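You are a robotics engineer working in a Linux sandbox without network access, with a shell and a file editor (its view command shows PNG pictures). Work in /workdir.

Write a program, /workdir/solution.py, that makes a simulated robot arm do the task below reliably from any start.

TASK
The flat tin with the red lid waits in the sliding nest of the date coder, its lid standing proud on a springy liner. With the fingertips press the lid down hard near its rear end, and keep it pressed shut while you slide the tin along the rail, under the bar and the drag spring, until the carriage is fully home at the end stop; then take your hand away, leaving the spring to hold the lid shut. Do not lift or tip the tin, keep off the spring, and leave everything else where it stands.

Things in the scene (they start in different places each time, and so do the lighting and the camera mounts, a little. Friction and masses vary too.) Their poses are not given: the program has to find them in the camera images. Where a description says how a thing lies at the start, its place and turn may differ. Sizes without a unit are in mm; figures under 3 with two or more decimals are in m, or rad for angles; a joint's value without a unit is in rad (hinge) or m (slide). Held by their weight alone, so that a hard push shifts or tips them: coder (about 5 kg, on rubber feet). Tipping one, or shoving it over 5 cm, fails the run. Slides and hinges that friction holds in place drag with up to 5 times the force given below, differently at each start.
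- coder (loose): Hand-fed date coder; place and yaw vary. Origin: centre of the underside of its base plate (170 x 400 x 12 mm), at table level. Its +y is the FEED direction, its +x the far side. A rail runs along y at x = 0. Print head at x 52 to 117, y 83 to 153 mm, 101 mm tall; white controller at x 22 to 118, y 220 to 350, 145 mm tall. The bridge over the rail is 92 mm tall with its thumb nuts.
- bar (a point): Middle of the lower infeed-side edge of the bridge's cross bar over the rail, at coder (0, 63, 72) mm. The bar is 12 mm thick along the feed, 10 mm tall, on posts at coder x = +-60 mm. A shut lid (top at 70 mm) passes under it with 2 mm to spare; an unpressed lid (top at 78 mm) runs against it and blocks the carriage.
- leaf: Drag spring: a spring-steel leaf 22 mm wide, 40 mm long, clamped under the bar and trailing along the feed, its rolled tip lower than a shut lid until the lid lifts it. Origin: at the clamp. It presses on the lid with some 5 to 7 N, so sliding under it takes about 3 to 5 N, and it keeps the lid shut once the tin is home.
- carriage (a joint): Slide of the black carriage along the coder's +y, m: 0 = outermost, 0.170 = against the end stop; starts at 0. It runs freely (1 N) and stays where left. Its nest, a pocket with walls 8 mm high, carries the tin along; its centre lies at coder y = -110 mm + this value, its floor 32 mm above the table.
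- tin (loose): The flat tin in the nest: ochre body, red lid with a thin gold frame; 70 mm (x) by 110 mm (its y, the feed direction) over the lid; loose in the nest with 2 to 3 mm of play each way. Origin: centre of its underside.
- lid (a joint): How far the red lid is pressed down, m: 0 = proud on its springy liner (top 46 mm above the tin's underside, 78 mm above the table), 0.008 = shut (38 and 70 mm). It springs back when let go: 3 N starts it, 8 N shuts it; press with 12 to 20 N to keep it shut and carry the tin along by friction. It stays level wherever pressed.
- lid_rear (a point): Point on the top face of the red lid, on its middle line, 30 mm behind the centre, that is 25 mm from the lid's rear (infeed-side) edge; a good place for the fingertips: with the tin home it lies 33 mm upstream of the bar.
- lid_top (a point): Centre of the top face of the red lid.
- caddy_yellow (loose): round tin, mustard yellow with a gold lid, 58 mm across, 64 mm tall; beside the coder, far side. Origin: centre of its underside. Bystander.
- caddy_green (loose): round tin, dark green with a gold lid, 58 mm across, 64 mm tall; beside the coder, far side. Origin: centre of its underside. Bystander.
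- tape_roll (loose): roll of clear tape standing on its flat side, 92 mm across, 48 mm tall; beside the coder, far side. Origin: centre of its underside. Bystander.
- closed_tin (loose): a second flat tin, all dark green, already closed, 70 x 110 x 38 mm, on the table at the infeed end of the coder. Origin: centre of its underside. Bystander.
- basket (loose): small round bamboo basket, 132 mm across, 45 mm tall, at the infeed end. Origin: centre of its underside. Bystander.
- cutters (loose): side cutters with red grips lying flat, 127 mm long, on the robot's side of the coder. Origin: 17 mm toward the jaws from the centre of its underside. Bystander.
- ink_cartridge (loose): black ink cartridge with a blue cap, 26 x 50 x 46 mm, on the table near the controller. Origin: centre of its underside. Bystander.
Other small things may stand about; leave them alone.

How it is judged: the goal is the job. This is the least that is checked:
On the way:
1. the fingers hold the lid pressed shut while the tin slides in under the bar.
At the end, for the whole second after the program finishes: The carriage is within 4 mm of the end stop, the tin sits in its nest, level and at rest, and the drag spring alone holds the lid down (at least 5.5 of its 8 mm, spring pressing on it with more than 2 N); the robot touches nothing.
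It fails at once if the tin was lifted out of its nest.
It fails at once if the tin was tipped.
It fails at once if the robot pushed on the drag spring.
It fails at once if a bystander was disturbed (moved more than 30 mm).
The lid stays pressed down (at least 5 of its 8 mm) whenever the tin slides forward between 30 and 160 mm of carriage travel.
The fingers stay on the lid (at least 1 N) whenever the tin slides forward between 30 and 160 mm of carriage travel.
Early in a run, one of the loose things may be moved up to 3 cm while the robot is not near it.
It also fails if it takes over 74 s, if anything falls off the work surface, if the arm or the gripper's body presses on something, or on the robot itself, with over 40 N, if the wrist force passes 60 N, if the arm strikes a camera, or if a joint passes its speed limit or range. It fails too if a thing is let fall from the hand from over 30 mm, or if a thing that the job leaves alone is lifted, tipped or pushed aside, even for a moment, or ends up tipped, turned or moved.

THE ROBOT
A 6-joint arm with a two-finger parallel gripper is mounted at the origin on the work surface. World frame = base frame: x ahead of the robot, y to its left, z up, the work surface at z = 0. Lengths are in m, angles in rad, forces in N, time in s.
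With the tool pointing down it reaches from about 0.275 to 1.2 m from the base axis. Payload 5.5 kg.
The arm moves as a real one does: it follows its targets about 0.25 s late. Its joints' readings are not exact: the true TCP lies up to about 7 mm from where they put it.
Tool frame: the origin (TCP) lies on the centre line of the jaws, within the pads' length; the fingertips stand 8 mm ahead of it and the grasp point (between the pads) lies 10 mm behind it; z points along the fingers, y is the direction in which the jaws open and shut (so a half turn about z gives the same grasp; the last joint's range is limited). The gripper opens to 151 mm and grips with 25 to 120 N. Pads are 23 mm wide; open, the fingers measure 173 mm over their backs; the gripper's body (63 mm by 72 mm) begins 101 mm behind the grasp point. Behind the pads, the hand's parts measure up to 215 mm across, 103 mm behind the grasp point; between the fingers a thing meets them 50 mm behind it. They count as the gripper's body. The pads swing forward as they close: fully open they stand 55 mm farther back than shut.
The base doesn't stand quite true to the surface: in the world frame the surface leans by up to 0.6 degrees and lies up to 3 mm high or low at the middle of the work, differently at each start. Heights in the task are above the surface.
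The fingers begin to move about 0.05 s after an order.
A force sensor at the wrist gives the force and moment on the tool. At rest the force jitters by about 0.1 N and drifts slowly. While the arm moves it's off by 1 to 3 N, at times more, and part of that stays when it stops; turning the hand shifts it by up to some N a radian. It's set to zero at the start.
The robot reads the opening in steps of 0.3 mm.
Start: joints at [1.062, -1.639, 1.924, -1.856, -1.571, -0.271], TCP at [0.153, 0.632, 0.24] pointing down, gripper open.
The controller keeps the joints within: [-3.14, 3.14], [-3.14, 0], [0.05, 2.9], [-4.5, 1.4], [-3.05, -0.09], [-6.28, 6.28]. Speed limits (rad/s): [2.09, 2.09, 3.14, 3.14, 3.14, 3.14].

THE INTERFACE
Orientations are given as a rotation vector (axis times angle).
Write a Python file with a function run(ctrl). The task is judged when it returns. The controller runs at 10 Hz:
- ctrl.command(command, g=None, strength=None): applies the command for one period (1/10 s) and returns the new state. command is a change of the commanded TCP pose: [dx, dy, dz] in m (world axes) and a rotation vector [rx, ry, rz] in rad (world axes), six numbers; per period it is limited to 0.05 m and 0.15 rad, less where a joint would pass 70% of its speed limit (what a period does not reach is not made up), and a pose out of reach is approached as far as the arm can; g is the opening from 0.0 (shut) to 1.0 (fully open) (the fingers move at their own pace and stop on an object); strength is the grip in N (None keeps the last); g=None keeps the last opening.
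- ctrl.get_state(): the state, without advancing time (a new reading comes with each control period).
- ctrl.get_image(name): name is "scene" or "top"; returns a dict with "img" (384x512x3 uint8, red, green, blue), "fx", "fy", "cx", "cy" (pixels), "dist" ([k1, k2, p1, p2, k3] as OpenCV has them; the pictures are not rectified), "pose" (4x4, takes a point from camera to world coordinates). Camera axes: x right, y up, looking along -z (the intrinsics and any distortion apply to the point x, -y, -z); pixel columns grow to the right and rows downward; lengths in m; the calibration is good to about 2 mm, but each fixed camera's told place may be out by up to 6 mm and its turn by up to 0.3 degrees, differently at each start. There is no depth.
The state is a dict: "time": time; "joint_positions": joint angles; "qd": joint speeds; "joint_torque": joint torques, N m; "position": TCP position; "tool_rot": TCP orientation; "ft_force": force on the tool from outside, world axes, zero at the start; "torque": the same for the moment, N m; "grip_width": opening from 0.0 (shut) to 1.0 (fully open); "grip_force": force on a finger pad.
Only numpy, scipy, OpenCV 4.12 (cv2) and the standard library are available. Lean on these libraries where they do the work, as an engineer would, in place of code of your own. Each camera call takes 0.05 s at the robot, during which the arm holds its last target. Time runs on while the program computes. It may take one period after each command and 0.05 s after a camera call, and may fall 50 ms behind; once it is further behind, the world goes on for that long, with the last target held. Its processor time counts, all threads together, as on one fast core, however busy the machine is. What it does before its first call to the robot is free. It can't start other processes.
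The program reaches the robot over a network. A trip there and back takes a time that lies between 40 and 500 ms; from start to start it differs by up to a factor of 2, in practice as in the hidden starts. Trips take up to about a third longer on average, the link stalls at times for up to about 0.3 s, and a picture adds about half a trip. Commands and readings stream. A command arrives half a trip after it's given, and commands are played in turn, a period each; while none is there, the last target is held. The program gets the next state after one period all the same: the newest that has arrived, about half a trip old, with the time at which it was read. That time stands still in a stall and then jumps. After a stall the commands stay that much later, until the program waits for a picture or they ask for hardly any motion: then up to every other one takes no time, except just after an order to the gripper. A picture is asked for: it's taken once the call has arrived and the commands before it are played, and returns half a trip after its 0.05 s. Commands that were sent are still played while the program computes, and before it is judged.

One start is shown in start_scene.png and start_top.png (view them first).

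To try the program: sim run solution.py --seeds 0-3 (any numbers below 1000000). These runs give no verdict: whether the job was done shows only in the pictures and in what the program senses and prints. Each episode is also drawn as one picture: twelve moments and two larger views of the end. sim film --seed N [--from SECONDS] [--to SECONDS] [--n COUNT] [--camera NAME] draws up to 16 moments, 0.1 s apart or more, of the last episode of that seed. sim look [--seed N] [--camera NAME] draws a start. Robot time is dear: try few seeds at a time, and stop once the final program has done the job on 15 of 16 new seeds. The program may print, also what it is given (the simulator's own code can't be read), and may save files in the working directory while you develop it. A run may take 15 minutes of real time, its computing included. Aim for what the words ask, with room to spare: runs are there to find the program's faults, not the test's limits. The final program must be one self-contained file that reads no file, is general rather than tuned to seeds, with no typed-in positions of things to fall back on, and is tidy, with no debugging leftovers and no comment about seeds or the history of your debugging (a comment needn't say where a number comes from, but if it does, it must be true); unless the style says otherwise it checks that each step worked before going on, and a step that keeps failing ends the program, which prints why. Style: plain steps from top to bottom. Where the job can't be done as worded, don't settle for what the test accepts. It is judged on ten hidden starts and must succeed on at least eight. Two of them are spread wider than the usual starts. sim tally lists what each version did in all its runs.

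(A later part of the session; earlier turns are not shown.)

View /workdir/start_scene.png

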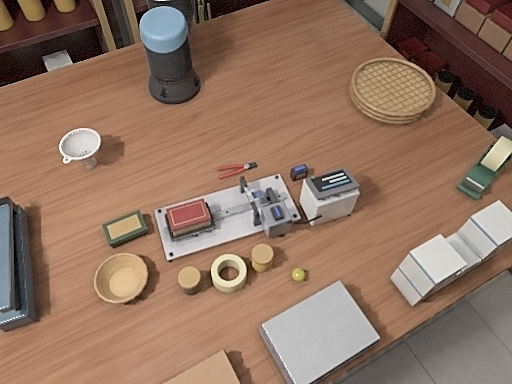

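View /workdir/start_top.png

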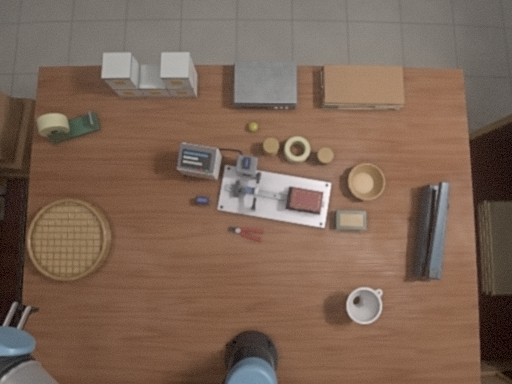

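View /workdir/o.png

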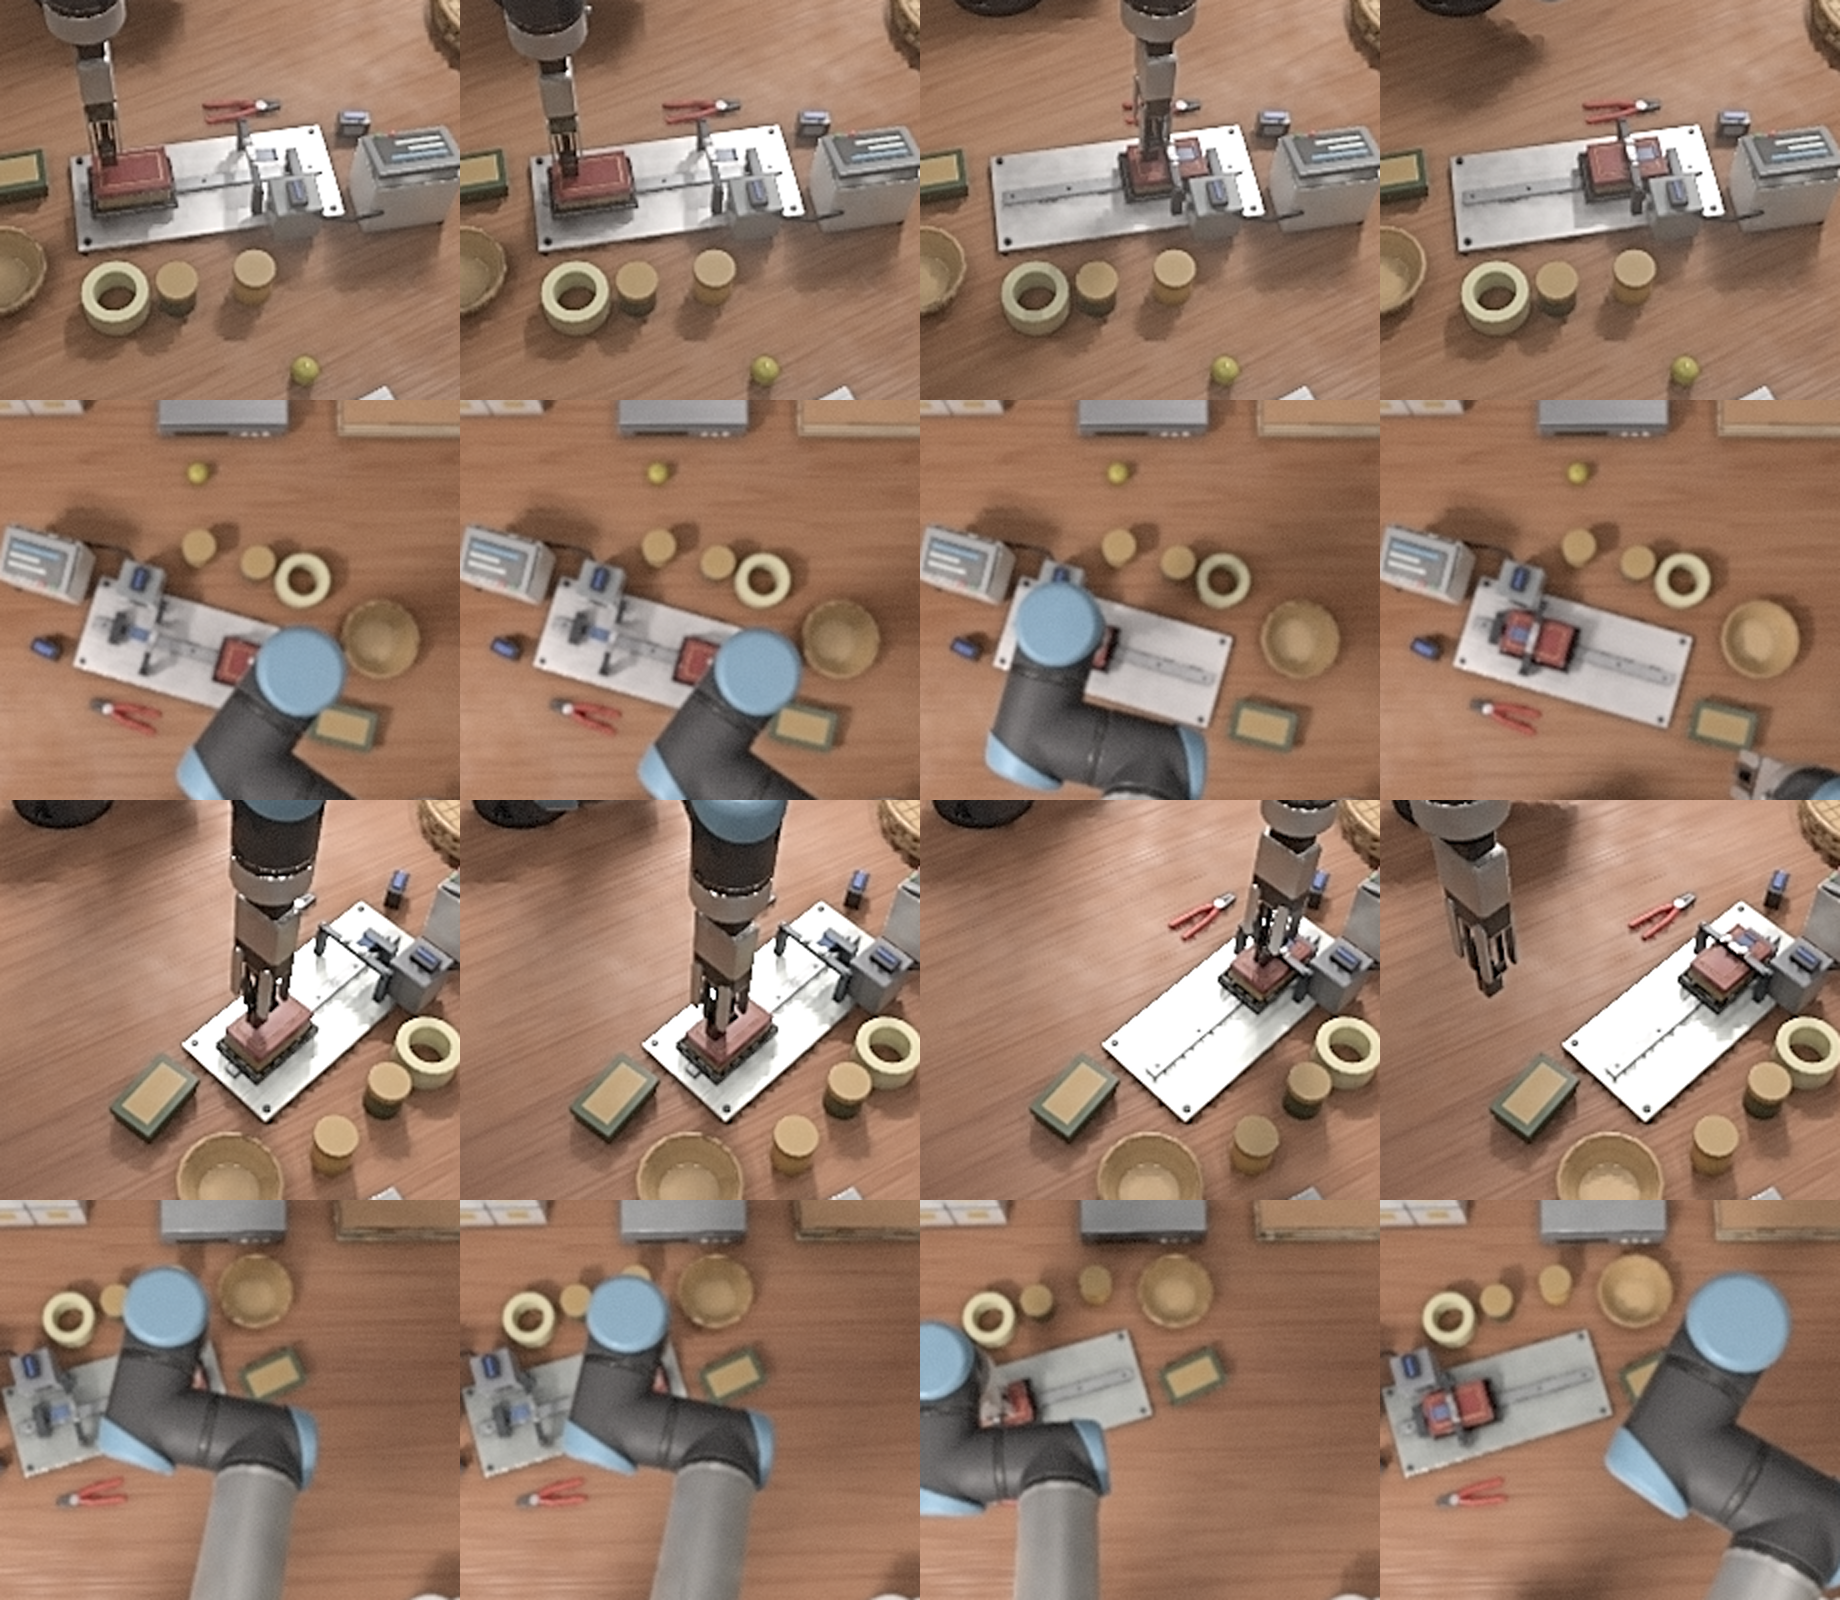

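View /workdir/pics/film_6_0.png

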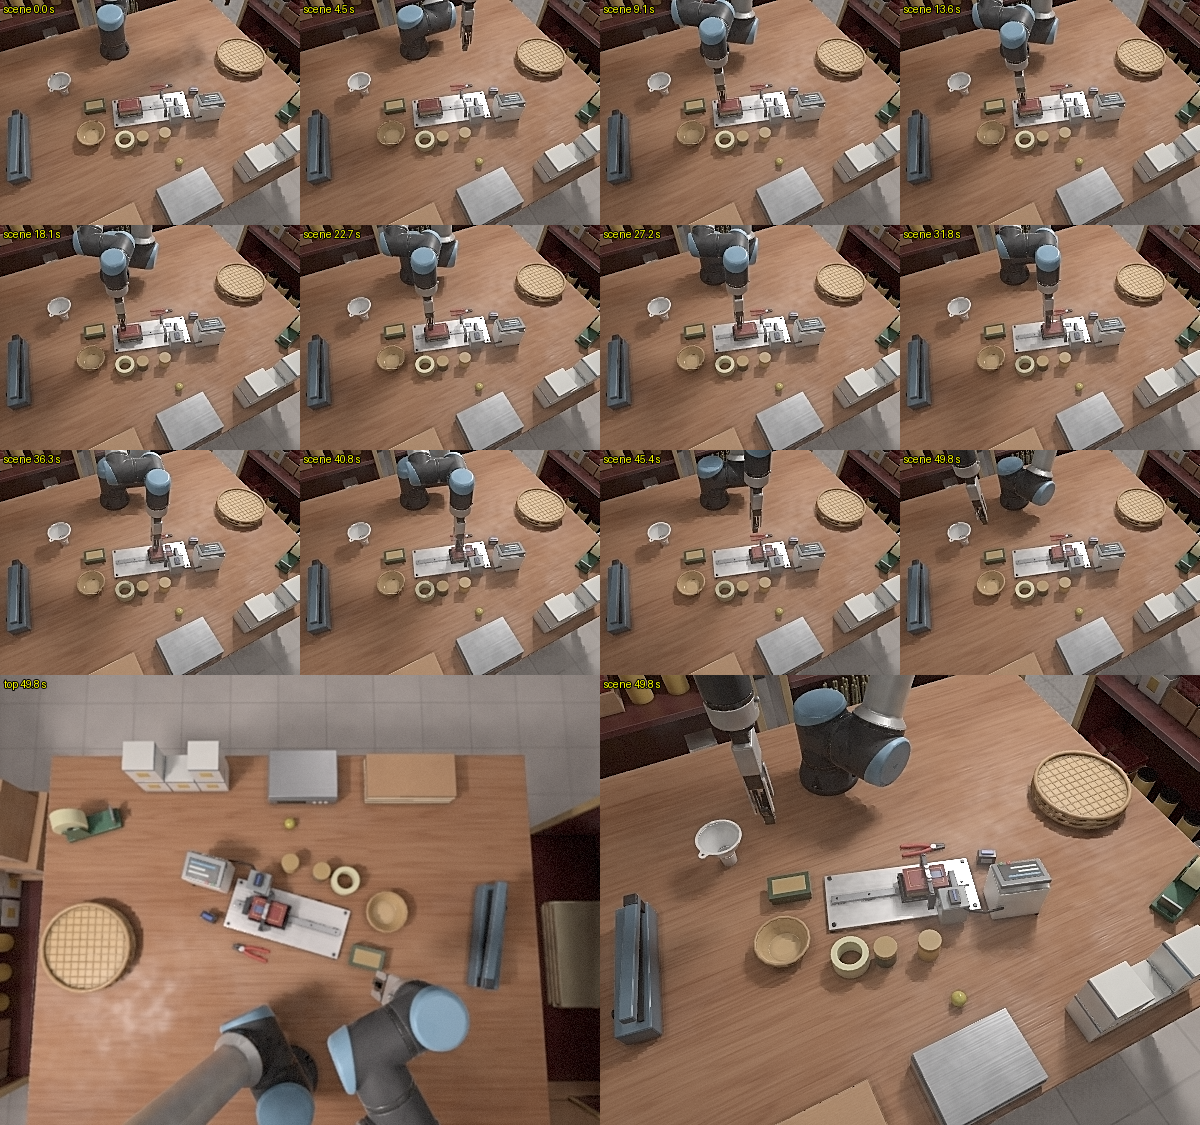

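```bash
cd /workdir; cat > solution.py <<'E'
"""Press the red lid shut and slide the tin home in the date coder.

A coder pose is (x, y, yaw) in the world. Its +y is the feed. Units: m, rad, N, s.
"""
import cv2
import numpy as np
from scipy.ndimage import gaussian_filter1d, map_coordinates
from scipy.optimize import least_squares
from scipy.spatial.transform import Rotation

# The coder and the tin, in the coder's frame.
PLATE_HALF = np.array([0.085, 0.200])
PLATE_TOP = 0.012
PLATE_BOTTOM = 0.003
LID_HALF = np.array([0.035, 0.055])
LID_PROUD = 0.078
LID_SHUT = 0.070
NEST_START = -0.110
STROKE = 0.170
PRESS_Y = NEST_START - 0.032

# The hand. Heights are those of the TCP, steps are per control period.
TRAVEL_Z = 0.24
HOVER_Z = 0.112
LOWEST_Z = 0.062
TOUCH_FORCE = 3.0
PRESS_FORCE = 17.0
WEAK_PRESS = 12.0
STOP_FORCE = 14.0
OVERLOAD = 35.0
FORCE_GAIN = 8e-6  # m per period for each N of error
FEED_STEP = 0.0012
CREEP_STEP = 0.0004

TRIES = 3


class Failure(Exception):
    """A step that could not be done."""


def turn(coder):
    return Rotation.from_euler("z", coder[2])


def to_world(coder, points):
    """World places of points (..., 3) given in the coder's frame."""
    return np.asarray(points) @ turn(coder).as_matrix().T + [coder[0], coder[1], 0.0]


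def same_place(a, b):
    ends = [[0.0, -PLATE_HALF[1], 0.0], [0.0, PLATE_HALF[1], 0.0]]
    return np.linalg.norm(to_world(a, ends) - to_world(b, ends), axis=1).max() < 0.006


# ---------------------------------------------------------------- seeing

class View:
    """One picture, as colour maps that can be read at world points."""

    def __init__(self, shot):
        self.shot = shot
        self.eye = shot["pose"][:3, 3]
        r, g, b = np.moveaxis(shot["img"].astype(np.float32) + 15.0, 2, 0)
        # Differences place a blurred edge truly; shares do not mind the light's strength.
        self.grey = b - r
        self.red = r - 2.2 * g + 1.2 * b
        self.grey_share = np.clip(5 * self.grey / (r + b), -1.0, 0.0)
        self.red_share = np.clip(5 * self.red / (r + g + b), 0.0, 1.0)

    def pixels(self, points):
        """(Row, column) maps of world points (..., 3)."""
        s = self.shot
        local = (points - self.eye) @ s["pose"][:3, :3] * [1, -1, -1]
        matrix = np.array([[s["fx"], 0, s["cx"]], [0, s["fy"], s["cy"]], [0, 0, 1]])
        uv, _ = cv2.projectPoints(local.reshape(-1, 1, 3), np.zeros(3), np.zeros(3),
                                  matrix, np.asarray(s["dist"], float))
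        return uv[:, 0, ::-1].T.reshape(2, *points.shape[:-1])

    def read(self, colour, points):
        return map_coordinates(colour, self.pixels(points), order=1, mode="nearest")


def search_coder(views):
    """Rough pose: where a grey plate with a red lid at its infeed end fits best."""
    cell = 0.006
    gx, gy = np.mgrid[0.15:1.05:cell, -0.6:0.6:cell]
    plate_plane, lid_plane = (np.dstack([gx, gy, np.full_like(gx, z)])
                              for z in (PLATE_TOP, LID_PROUD))
    grey = np.mean([v.read(v.grey_share, plate_plane) for v in views], axis=0)
    red = np.mean([v.read(v.red_share, lid_plane) for v in views], axis=0)
    kx, ky = np.mgrid[-42:43, -42:43] * cell
    best_score, best = -np.inf, None
    for yaw in np.radians(np.arange(-180, 180, 5)):
        x = kx * np.cos(yaw) + ky * np.sin(yaw)
        y = ky * np.cos(yaw) - kx * np.sin(yaw)
        score = 0.0
        for image, half, centre in ((grey, PLATE_HALF, 0.0), (red, LID_HALF, NEST_START)):
            beyond = np.maximum(np.abs(x) - half[0], np.abs(y - centre) - half[1])
            inner, outer = (-0.03 < beyond) & (beyond < 0), (0 < beyond) & (beyond < 0.02)
            kernel = inner / inner.sum() - outer / outer.sum()
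            score = score + cv2.filter2D(image, -1, kernel.astype(np.float32))
        peak = np.unravel_index(np.argmax(score), score.shape)
        if score[peak] > best_score:
            best_score, best = score[peak], np.array([gx[peak], gy[peak], yaw])
    return best


def find_edges(view, colour, coder, points, normals, reach):
    """Where along each normal the colour falls most steeply, and how steeply (per mm)."""
    steps = np.arange(-reach, reach, 0.0005)
    lines = points[:, None] + steps[:, None] * normals[:, None]
    profiles = view.read(colour, to_world(coder, lines))
    fall = -2 * gaussian_filter1d(profiles, 5, axis=1, order=1, mode="nearest")
    return steps[fall.argmax(axis=1)], fall.max(axis=1)


def plate_outline(view, coder):
    """Points and outward normals, in the coder's frame, of the plate's outline in a view."""
    eye = turn(coder).inv().apply(view.eye - to_world(coder, np.zeros(3)))
    points, normals = [], []
    for normal in np.array([[1, 0, 0], [-1, 0, 0], [0, 1, 0], [0, -1, 0]]):
        middle = np.append(normal[:2] * PLATE_HALF, 0.0)
        middle[2] = PLATE_BOTTOM if (eye - middle) @ normal > 0 else PLATE_TOP
        side = np.cross([0, 0, 1], normal)
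        half = np.abs(side[:2]) @ PLATE_HALF - 0.008
        for along in np.arange(-half, half, 0.005):
            points.append(middle + along * side)
            normals.append(normal)
    return np.array(points), np.array(normals)


def fit_plate(view, coder):
    """The pose refined on the plate's edges, or None if too little of them is seen."""
    for reach in (0.025, 0.012):
        points, normals = plate_outline(view, coder)
        offset, fall = find_edges(view, view.grey, coder, points, normals, reach)
        seen = to_world(coder, points + offset[:, None] * normals)
        clear = fall > 1.0

        def misfit(p):
            """p is the pose, then how much blur has grown the outline in x and y."""
            gap = np.sum((seen - to_world(p, points)) * turn(p).apply(normals), axis=1)
            return clear * (gap - np.abs(normals[:, :2]) @ p[3:])

        fit = least_squares(misfit, [*coder, 0.0, 0.0], loss="cauchy", f_scale=0.001)
        coder = fit.x[:3]
    matched = clear & (np.abs(fit.fun) < 0.002)
    return coder if matched.mean() > 0.45 and np.abs(fit.x[3:]).max() < 0.006 else None


def lid_rear_edge(view, coder, height):
    """Coder y of the lid's rear edge, anywhere along the rail, or None if no lid is seen."""
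    middle = NEST_START - LID_HALF[1] + STROKE / 2
    points = np.array([[x, middle, height] for x in np.linspace(-0.022, 0.022, 12)])
    backward = np.tile([0, -1, 0], (len(points), 1))
    offset, fall = find_edges(view, view.red, coder, points, backward, STROKE / 2 + 0.02)
    return middle - np.median(offset) if np.median(fall) > 0.8 else None


def survey(ctrl):
    """With the arm out of the way: the coder's pose, that pose as the scene camera
    alone has it (or None), and the coder y of the lid's rear edge."""
    for _ in range(TRIES):
        scene, top = View(ctrl.get_image("scene")), View(ctrl.get_image("top"))
        rough = search_coder([scene, top])
        by_scene, by_top = fit_plate(scene, rough), fit_plate(top, rough)
        if by_top is None:
            continue
        rear = lid_rear_edge(top, by_top, LID_PROUD)
        if rear is None or abs(rear - (NEST_START - LID_HALF[1])) > 0.012:
            continue
        coder = by_top if by_scene is None else 0.6 * by_top + 0.4 * by_scene
        return coder, by_scene, rear
    raise Failure("cannot find the coder with the red lid at its infeed end")


def still_in_place(ctrl, by_scene):
    """Whether the scene camera, which sees past the hand, has the coder where it was."""
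    scene = View(ctrl.get_image("scene"))
    now = fit_plate(scene, search_coder([scene]))
    return by_scene is not None and now is not None and same_place(now, by_scene)


def measure_progress(ctrl, coder, rear_at_start):
    """With the arm out of the way: how far the tin has come along the rail."""
    for _ in range(TRIES):
        top = View(ctrl.get_image("top"))
        by_top = fit_plate(top, coder)
        rear = None if by_top is None else lid_rear_edge(top, by_top, LID_SHUT)
        if rear is not None:
            return rear - rear_at_start
    raise Failure("cannot see where the tin has got to")


# ---------------------------------------------------------------- moving

class Arm:
    """Keeps track of the commanded pose and of the force sensor's zero."""

    def __init__(self, ctrl):
        self.ctrl = ctrl
        self.state = ctrl.get_state()
        self.target = np.array(self.state["position"])
        self.rot = Rotation.from_rotvec(self.state["tool_rot"])
        self.lookout = self.target, self.rot
        self.zero = np.zeros(3)

    @property
    def position(self):
        return np.array(self.state["position"])

    def force(self, coder):
        """Force on the hand along the coder's axes."""
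        return turn(coder).inv().apply(self.state["ft_force"] - self.zero)

    def step(self, shift=(0, 0, 0), spin=(0, 0, 0)):
        """One control period, with the fingers shut."""
        self.state = self.ctrl.command([*shift, *spin], g=0.0, strength=40)
        self.target = self.target + shift
        self.rot = Rotation.from_rotvec(spin) * self.rot

    def move(self, place, rot=None, speed=0.3):
        """Ease to a pose, on an arc about the base so as to keep clear of it."""
        start, end = (np.array([np.hypot(p[0], p[1]), np.arctan2(p[1], p[0]), p[2]])
                      for p in (self.target, place))
        spin = np.zeros(3) if rot is None else (rot * self.rot.inv()).as_rotvec()
        seconds = max(np.linalg.norm(place - self.target) / speed,
                      abs(end[1] - start[1]) / 0.6, np.linalg.norm(spin) / 0.6)
        shares = (1 - np.cos(np.linspace(0, np.pi, int(15 * seconds) + 4))) / 2
        for share, gain in zip(shares[1:], np.diff(shares)):
            radius, angle, z = start + share * (end - start)
            self.step([radius * np.cos(angle), radius * np.sin(angle), z] - self.target,
                      gain * spin)

    def rise(self):
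        """Straight up to travelling height, gently at first."""
        if self.target[2] < HOVER_Z - 0.01:
            self.move(self.target + [0, 0, 0.012], speed=0.02)
        self.move(np.append(self.target[:2], TRAVEL_Z))

    def settle(self):
        for _ in range(25):
            if np.linalg.norm(self.position - self.target) < 0.001:
                return
            self.step()
        raise Failure("the arm did not reach its target")

    def tare(self):
        readings = []
        for _ in range(4):
            self.step()
            readings.append(self.state["ft_force"])
        self.zero = np.mean(readings, axis=0)


def hover(arm, coder, progress):
    """Bring the fingertips over the rear of the lid, the jaws lying across the feed."""
    choices = [turn(coder) * Rotation.from_euler("xz", [np.pi, a]) for a in (np.pi / 2, -np.pi / 2)]
    rot = min(choices, key=lambda r: (r * arm.rot.inv()).magnitude())
    arm.move(to_world(coder, [0.0, PRESS_Y + progress, TRAVEL_Z]), rot)
    arm.move(to_world(coder, [0.0, PRESS_Y + progress, HOVER_Z]), speed=0.15)
    arm.settle()
    if arm.state["grip_width"] > 0.03:
        raise Failure("the fingers did not shut")


def withdraw(arm):
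    """Take the hand up and away to where it hides nothing from the cameras."""
    arm.rise()
    arm.move(*arm.lookout)
    arm.settle()


def hold_lid(arm, coder, feed=0.0):
    """One period of pressing: keep the force, give way sideways, advance by feed."""
    force = arm.force(coder)
    if np.linalg.norm(force) > OVERLOAD:
        raise Failure(f"the hand met {np.linalg.norm(force):.0f} N")
    arm.step(turn(coder).apply([FORCE_GAIN * force[0], feed,
                                FORCE_GAIN * (force[2] - PRESS_FORCE)]))


def press_lid(arm, coder, shut_z):
    """Press the lid shut; return the hand's height then. shut_z is that height if known."""
    arm.tare()
    if shut_z is None:
        while arm.force(coder)[2] < TOUCH_FORCE:
            if arm.target[2] < LOWEST_Z:
                raise Failure("the fingertips found no lid")
            arm.step([0, 0, -0.0006])
        shut_z = arm.position[2] - (LID_PROUD - LID_SHUT)
        while arm.target[2] > shut_z + 0.002 and arm.force(coder)[2] < WEAK_PRESS:
            arm.step([0, 0, -0.0003])
    else:
        arm.move(np.append(arm.target[:2], shut_z + 0.002), speed=0.03)
    firm = 0
    for _ in range(120):
        hold_lid(arm, coder)
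        firm = firm + 1 if abs(arm.force(coder)[2] - PRESS_FORCE) < 2.0 else 0
        if firm == 5:
            if arm.position[2] > shut_z + 0.004:
                raise Failure("the lid did not go down")
            return arm.position[2]
    raise Failure("the press on the lid did not become firm")


def slide_tin(arm, coder, distance):
    """Feed the pressed tin until it resists; return how far the hand went and the last drag."""
    along = turn(coder).apply([0, 1, 0])
    start = arm.position
    drags = [0.0, 0.0]
    for _ in range(300):
        force = arm.force(coder)
        drags.append(-force[1])
        drag = np.median(drags[-3:])
        to_go = distance - (arm.target - start) @ along
        # The overrun takes up the tin's play in the nest and the give of the arm.
        if drag > STOP_FORCE or to_go < -0.012:
            return (arm.position - start) @ along, drag
        feed = FEED_STEP if to_go > 0.002 else CREEP_STEP
        hold_lid(arm, coder, feed if force[2] > WEAK_PRESS else 0.0)
    raise Failure("could not keep the lid pressed while sliding")


# ---------------------------------------------------------------- the job

def do_job(ctrl, arm):
    # 1. Find the coder and hover over the lid; look afresh if it has been moved meanwhile.
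    earlier = None
    for _ in range(TRIES):
        coder, by_scene, rear_at_start = survey(ctrl)
        hover(arm, coder, 0.0)
        if still_in_place(ctrl, by_scene) or (earlier is not None and same_place(coder, earlier)):
            break
        print("The coder is not seen where it was; looking again.")
        earlier = coder
        withdraw(arm)
    else:
        raise Failure("the coder does not stay in one place")

    progress, shut_z = 0.0, None
    for attempt in range(TRIES):
        if attempt:
            hover(arm, coder, progress)

        # 2. Press the lid shut.
        press_lid(arm, coder, shut_z)

        # 3. Slide the tin to the end stop, keeping the lid pressed.
        distance = STROKE - progress
        travel, drag = slide_tin(arm, coder, distance)
        shut_z = arm.position[2]

        # 4. Take the hand away and check that the tin is home.
        withdraw(arm)
        progress = measure_progress(ctrl, coder, rear_at_start)
        print(f"Pushed {1000 * travel:.0f} mm, ending at {drag:.0f} N; "
              f"the tin is seen {1000 * progress:.0f} mm along the rail.")
        if travel > distance - 0.002 and progress > STROKE - 0.003:
            return
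    raise Failure("the tin does not go home")


def run(ctrl):
    arm = Arm(ctrl)
    try:
        do_job(ctrl, arm)
        print("Done: the tin is home.")
    except Failure as why:
        print(f"Stopped: {why}.")
        arm.rise()
E
mkdir -p looks; for s in $(seq 100 139); do for c in scene top; do p=$(sim look --seed $s --camera $c | awk '{print $2}'); mv $p looks/${s}_$c.png; done; done; sim tally
cat > t2.py <<'E'
import pickle,glob,time
from solution import *
np.set_printoptions(precision=4,suppress=True)
for f in sorted(glob.glob('data/e_*')):
    c,f0,log,ims=pickle.load(open(f,'rb'))
    t=time.process_time();v=View(ims['scene',1]); print(fit_plate(v,search_coder([v])),time.process_time()-t)
    for k,h in((0,LID_PROUD),(4,LID_SHUT)):
        v=View(ims['top',k]); p=fit_plate(v,c); print(p,lid_rear_edge(v,p,h))
d=pickle.load(open(sorted(glob.glob('data/g*'))[0],'rb'))
tiles={'scene':[],'top':[]}
for s in range(100,140):
    o=[]
    for n in('scene','top'):
        sh=dict(d[n,0]); sh['img']=cv2.imread(f'looks/{s}_{n}.png')[:,:,::-1]; v=View(sh)
        r=search_coder([v]); p=fit_plate(v,r); o+=[r if p is None else p,p is not None, None if p is None else lid_rear_edge(v,p,LID_PROUD)]
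        p=r if p is None else p
        X,Y=np.meshgrid(np.arange(0.12,-0.12,-0.0015),np.arange(0.24,-0.24,-0.0015),indexing='ij')
        P=to_world(p,np.dstack([X,Y,0*X+.012]))
        tiles[n].append(np.dstack([v.read(sh['img'][:,:,i].astype('f4'),P) for i in (2,1,0)]).astype('u1'))
    print(s,*o)
T=tiles['scene']+tiles['top']
cv2.imwrite('o.png',np.vstack([np.hstack(T[i:i+5]) for i in range(0,80,5)]))
E
python3 t2.py
```

View /workdir/o.png

```text
version 1, grab.py: 4 runs, on seeds 0-3; peak wrist force 0 N, highest fall 0 mm, largest shift of a thing to be left alone 0 mm
version 2, exp.py: 2 runs, on seeds 0-1; peak wrist force 28 N, highest fall 0 mm, largest shift of a thing to be left alone 0 mm
The program as it stands hasn't run.
[ 0.5022  0.0105 -0.2875] 0.29279749499999996
[ 0.5182  0.0071 -0.2939] -0.16750000000000015
[ 0.5184  0.0069 -0.2912] 0.0049999999999999906
[0.614  0.1555 0.2701] 0.269521538
[0.6085 0.1635 0.27  ] -0.16750000000000015
[0.6087 0.1633 0.2703] 0.005499999999999991
100 [ 0.5387  0.1237 -0.2665] True -0.16250000000000014 [ 0.501   0.1603 -0.2345] True -0.16575000000000017
101 [ 0.5846 -0.0234 -0.017 ] True -0.15900000000000014 [ 0.5808 -0.031   0.0577] True -0.16700000000000015
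102 [ 0.562  -0.0633 -0.0963] True -0.16150000000000014 [ 0.555  -0.0281 -0.083 ] True -0.16325000000000017
103 [ 0.6289 -0.0473  0.2186] True -0.16250000000000014 [ 0.635  -0.0159  0.2483] True -0.16700000000000015
104 [ 0.4479 -0.0027 -0.2304] True -0.16725000000000018 [ 0.4689  0.006  -0.216 ] True -0.16800000000000015
105 [ 0.5826  0.0305 -0.0032] True -0.16350000000000015 [0.5731 0.0177 0.0043] True -0.17100000000000015
106 [ 0.5269 -0.0565 -0.0034] True -0.16500000000000015 [ 0.534  -0.0624  0.0227] True -0.16500000000000015
107 [0.4591 0.0517 0.1597] True -0.16950000000000015 [0.483  0.0663 0.1635] True -0.16500000000000015
108 [ 0.4912 -0.005  -0.1382] True -0.16625000000000018 [ 0.4617 -0.0233 -0.1016] True -0.17000000000000015
109 [ 0.4826  0.1184 -0.131 ] True -0.16550000000000015 [ 0.4854  0.1226 -0.1066] True -0.17125000000000018
110 [0.5381 0.0677 0.0317] True -0.16500000000000015 [0.5194 0.0567 0.0199] True -0.16600000000000015
111 [ 0.5816 -0.1077  0.0534] True -0.16500000000000015 [ 0.5778 -0.1059  0.1249] True -0.16700000000000015
112 [ 0.5844  0.0651 -0.3243] True -0.16450000000000015 [ 0.6141  0.0531 -0.2836] True -0.16775000000000018
113 [ 0.498 -0.126  0.   ] False None [ 0.4628 -0.152   0.0828] True -0.16200000000000014
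114 [ 0.4585 -0.172   0.1348] True -0.16375000000000017 [ 0.462  -0.174   0.0873] False None
115 [ 0.6298 -0.0516  0.1972] True -0.16400000000000015 [ 0.63   -0.036   0.1745] False None
116 [0.4588 0.0659 0.2242] True -0.16200000000000014 [0.4478 0.0748 0.3126] True -0.16850000000000015
117 [ 0.647  -0.153  -0.1019] True -0.16550000000000015 [ 0.6245 -0.1541 -0.0615] True -0.16600000000000015
118 [ 0.6202  0.0994 -0.2305] True -0.16800000000000015 [ 0.6209  0.072  -0.1236] True -0.16700000000000015
119 [ 0.5465  0.0996 -0.2411] True -0.16850000000000015 [ 0.5499  0.066  -0.1979] True -0.16750000000000015
120 [ 0.5148 -0.1315  0.1125] True -0.16700000000000015 [ 0.518 -0.13   0.122] True -0.16400000000000015
121 [ 0.579   0.0616 -0.012 ] True -0.16200000000000014 [0.5415 0.0664 0.0824] True -0.16550000000000015
122 [ 0.4763  0.0421 -0.2082] True -0.16300000000000014 [ 0.4725  0.0155 -0.137 ] True -0.16450000000000015
123 [ 0.5924 -0.1754 -0.1466] True -0.16300000000000014 [ 0.5725 -0.1553 -0.1721] True -0.16500000000000015
124 [0.6515 0.1267 0.1536] True -0.16900000000000015 [0.6497 0.0909 0.1728] True -0.16450000000000015
125 [ 0.6677 -0.0191 -0.1956] True -0.16550000000000015 [ 0.6658 -0.0297 -0.1488] True -0.16850000000000015
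126 [0.4099 0.1063 0.2762] True -0.17000000000000015 [0.4365 0.0917 0.3157] True -0.16500000000000015
127 [0.528  0.048  0.2618] False None [0.4793 0.068  0.2522] True -0.16725000000000018
128 [ 0.5803 -0.0584 -0.0606] True -0.16575000000000017 [ 0.6146 -0.0653 -0.0363] True -0.16725000000000018
129 [ 0.492  -0.024   0.2618] False None [ 0.4712 -0.0344  0.2738] True -0.16400000000000015
130 [ 0.4736  0.0471 -0.1126] True -0.16200000000000014 [ 0.436   0.0568 -0.0567] True -0.16425000000000017
131 [ 0.5211  0.0703 -0.1752] True -0.16000000000000014 [ 0.5169  0.077  -0.2095] True -0.16275000000000017
132 [0.4967 0.0601 0.2334] True -0.16750000000000015 [0.4872 0.0646 0.2711] True -0.16700000000000015
133 [ 0.5811 -0.0332  0.0171] True -0.16400000000000015 [ 0.5394 -0.0633  0.0696] True -0.16350000000000015
134 [0.516  0.036  0.1745] False None [0.4864 0.0643 0.1942] True -0.16675000000000018
135 [ 0.462  -0.012   0.3491] False None [0.4398 0.008  0.3172] True -0.16800000000000015
136 [ 0.4745  0.0411 -0.0977] True -0.16400000000000015 [ 0.4722  0.0494 -0.0536] True -0.16800000000000015
137 [ 0.5172 -0.0051  0.0991] True -0.16650000000000015 [ 0.5296 -0.0274  0.1093] True -0.16475000000000017
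138 [0.5389 0.0323 0.2687] True -0.16450000000000015 [0.531  0.0531 0.2996] True -0.16525000000000017
139 [ 0.6058  0.1072 -0.2813] True -0.16350000000000015 [ 0.6202  0.1116 -0.2642] True -0.16675000000000018
```

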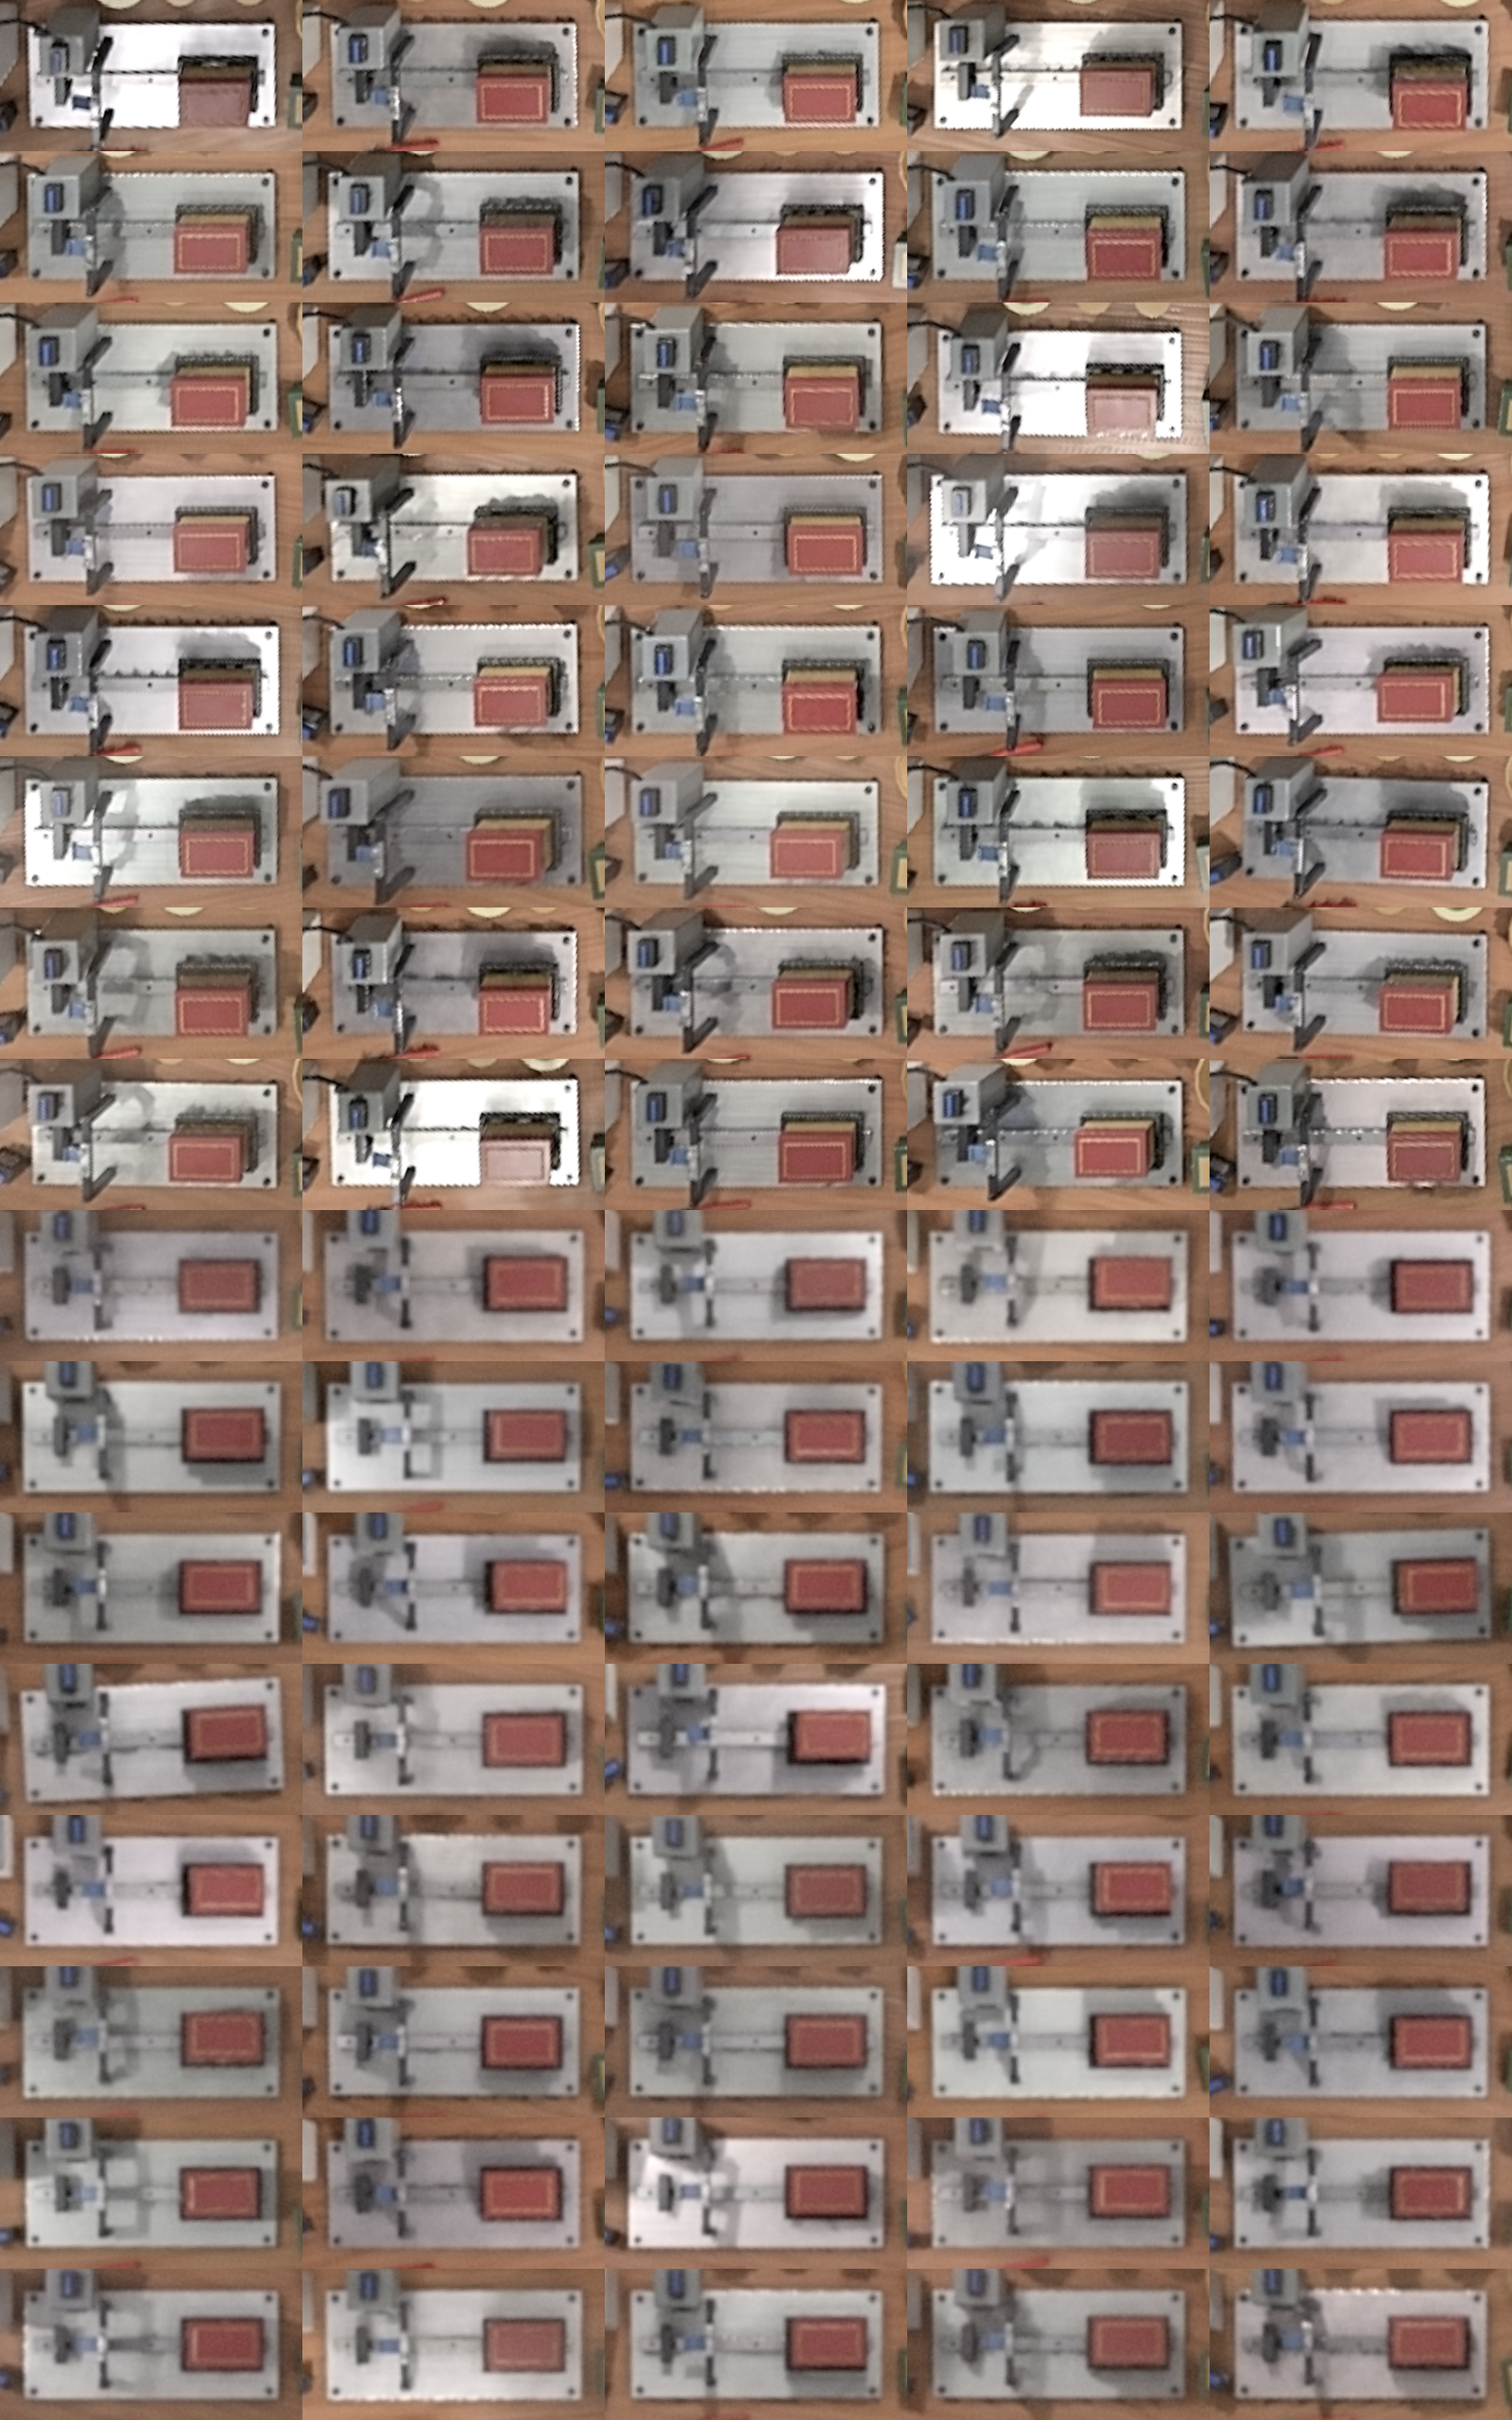

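```bash
cd /workdir; sed 's/^    return coder if matched.mean.*/    Q.append((matched.mean(),*fit.x[3:])); return coder/; s/^TRIES = 3/TRIES=3;Q=[]/' solution.py > sq.py
sed 's/from solution/from sq/' t2.py > t3.py; echo 'Q=np.array(Q[6:]);print(Q[(Q[:,0]<0.55)|(abs(Q[:,1:]).max(1)>0.006)], np.sort(Q[0::2,0])[:5],np.sort(Q[1::2,0])[:5])' >> t3.py; python3 t3.py | tail -15
cat > wrap.txt <<'E'

import pickle
_run=run; _slide=slide_tin; _survey=survey; _step=Arm.step; _press=press_lid; LOG=[]; PH=['go']; N=[0,0]; IMS={}
def step(s,*a,**k):
    _step(s,*a,**k); LOG.append((PH[0],s.target.copy(),s.state,s.zero))
Arm.step=step
def survey(ctrl):
    c,b,r=_survey(ctrl); N[0]+=1; IMS['c']=c
    if FAULT and N[0]==1: d=np.array([0.0,0.025,0]); return c+d,b+d,r
    return c,b,r
def press_lid(arm,c,z):
    PH[0]='press'; t=arm.state['time']; n=len(LOG); r=_press(arm,c,z); f=[(l[2]['ft_force']-l[3])[2] for l in LOG[n+4:]]
    print('press t',t,arm.state['time'],'z',r,'peak',max(f)); return r
def slide_tin(arm,c,d):
    PH[0]='slide'; N[1]+=1; n=len(LOG)
    r=_slide(arm,c,d-0.025 if FAULT and N[1]==1 else d); PH[0]='up'
    f=turn(c).inv().apply([l[2]['ft_force']-l[3] for l in LOG[n:]]); print('slide',f.min(0).round(1),f.max(0).round(1),arm.state['time'],arm.position[2]); return r
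def run(ctrl):
    _run(ctrl); pickle.dump((LOG,IMS),open('/workdir/data/w_%d.pkl'%(IMS['c'][0]*1e4),'wb'))
E
(cat solution.py; echo FAULT=True; cat wrap.txt) > w.py; sim run w.py --seeds 113; (cat solution.py; echo FAULT=False; cat wrap.txt) > w.py; sim run w.py --seeds 124-127
```

```text
132 [0.4967 0.0601 0.2334] True -0.16750000000000015 [0.4872 0.0646 0.2711] True -0.16700000000000015
133 [ 0.5811 -0.0332  0.0171] True -0.16400000000000015 [ 0.5394 -0.0633  0.0696] True -0.16350000000000015
134 [0.5155 0.0312 0.1434] True -0.16000000000000014 [0.4864 0.0643 0.1942] True -0.16675000000000018
135 [ 0.4622 -0.0162  0.3344] True -0.16300000000000014 [0.4398 0.008  0.3172] True -0.16800000000000015
136 [ 0.4745  0.0411 -0.0977] True -0.16400000000000015 [ 0.4722  0.0494 -0.0536] True -0.16800000000000015
137 [ 0.5172 -0.0051  0.0991] True -0.16650000000000015 [ 0.5296 -0.0274  0.1093] True -0.16475000000000017
138 [0.5389 0.0323 0.2687] True -0.16450000000000015 [0.531  0.0531 0.2996] True -0.16525000000000017
139 [ 0.6058  0.1072 -0.2813] True -0.16350000000000015 [ 0.6202  0.1116 -0.2642] True -0.16675000000000018
[[ 0.7222 -0.005  -0.0063]
 [ 0.9028  0.0042  0.0064]
 [ 0.8981  0.0052  0.0062]
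 [ 0.7176 -0.0033 -0.0065]
 [ 0.7083 -0.0027 -0.0066]
 [ 0.7546 -0.0043 -0.0064]
 [ 0.6204 -0.0042 -0.0063]] [0.5648 0.6204 0.6389 0.6389 0.6574] [0.8519 0.8565 0.8565 0.875  0.8843]
seed 113: stopped at 74.00 s: out of time (74.0 s, 1.09 s of it while the program computed)
  peaks (forces smoothed over 0.04 s; joint_speed as a share of its limit): {'wrist_N': 21.09, 'joint_speed': 0.3}
  printed:
    The coder is not seen where it was; looking again.
    press t 23.1667 32.4167 z 0.08421614123246045 peak 16.338886114568123
    slide [-2.  -3.5 10.9] [ 0.7  5.1 17.8] 48.3167 0.08450164891305247
    Pushed 154 mm, ending at 3 N; the tin is seen 153 mm along the rail.
    press t 61.9083 66.7083 z 0.08462418494385814 peak 16.4386098026067
    slide [ -5.  -15.4  11. ] [ 0.5  2.5 16.3] 71.0083 0.08458822535006508
seed 113 drawn, picture: /workdir/pics/film_7_113.png
1 run
seed 124: ran (42.37 s, 0.57 s of it while the program computed)
  peaks (forces smoothed over 0.04 s; joint_speed as a share of its limit): {'wrist_N': 24.89, 'joint_speed': 0.23}
  printed:
    press t 7.5333 17.6167 z 0.08097276809172116 peak 15.566456581476105
    slide [ -3.2 -17.   12.9] [ 0.3  3.  18.5] 34.1167 0.08177936072257837
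    Pushed 174 mm, ending at 14 N; the tin is seen 172 mm along the rail.
    Done: the tin is home.
seed 125: ran (44.81 s, 0.55 s of it while the program computed)
  peaks (forces smoothed over 0.04 s; joint_speed as a share of its limit): {'wrist_N': 25.88, 'joint_speed': 0.25}
  printed:
    press t 8.1833 19.2417 z 0.08194707199151186 peak 16.80386544222543
    slide [ -4.  -18.2  13.5] [ 0.8  3.2 18.7] 35.8417 0.08256378721703254
    Pushed 175 mm, ending at 15 N; the tin is seen 173 mm along the rail.
    Done: the tin is home.
seed 126: ran (43.58 s, 0.55 s of it while the program computed)
  peaks (forces smoothed over 0.04 s; joint_speed as a share of its limit): {'wrist_N': 20.62, 'joint_speed': 0.29}
  printed:
    press t 7.35 17.55 z 0.08195285745304016 peak 16.630879729136414
    slide [ -2.7 -14.3   9.9] [ 1.   4.3 17.3] 35.65 0.08080256171310164
    Pushed 177 mm, ending at 14 N; the tin is seen 174 mm along the rail.
    Done: the tin is home.
seed 127: ran (42.89 s, 0.53 s of it while the program computed)
  peaks (forces smoothed over 0.04 s; joint_speed as a share of its limit): {'wrist_N': 20.56, 'joint_speed': 0.27}
  printed:
    press t 7.3083 17.6583 z 0.07996082914330348 peak 16.381480531098642
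    slide [ -2.6 -14.8  11.4] [ 0.8  4.8 17.6] 34.9583 0.07977348985533612
    Pushed 176 mm, ending at 15 N; the tin is seen 173 mm along the rail.
    Done: the tin is home.
seed 124 drawn, picture: /workdir/pics/film_11_124.png
seed 125 drawn, picture: /workdir/pics/film_11_125.png
seed 126 drawn, picture: /workdir/pics/film_11_126.png
seed 127 drawn, picture: /workdir/pics/film_11_127.png
4 run
```

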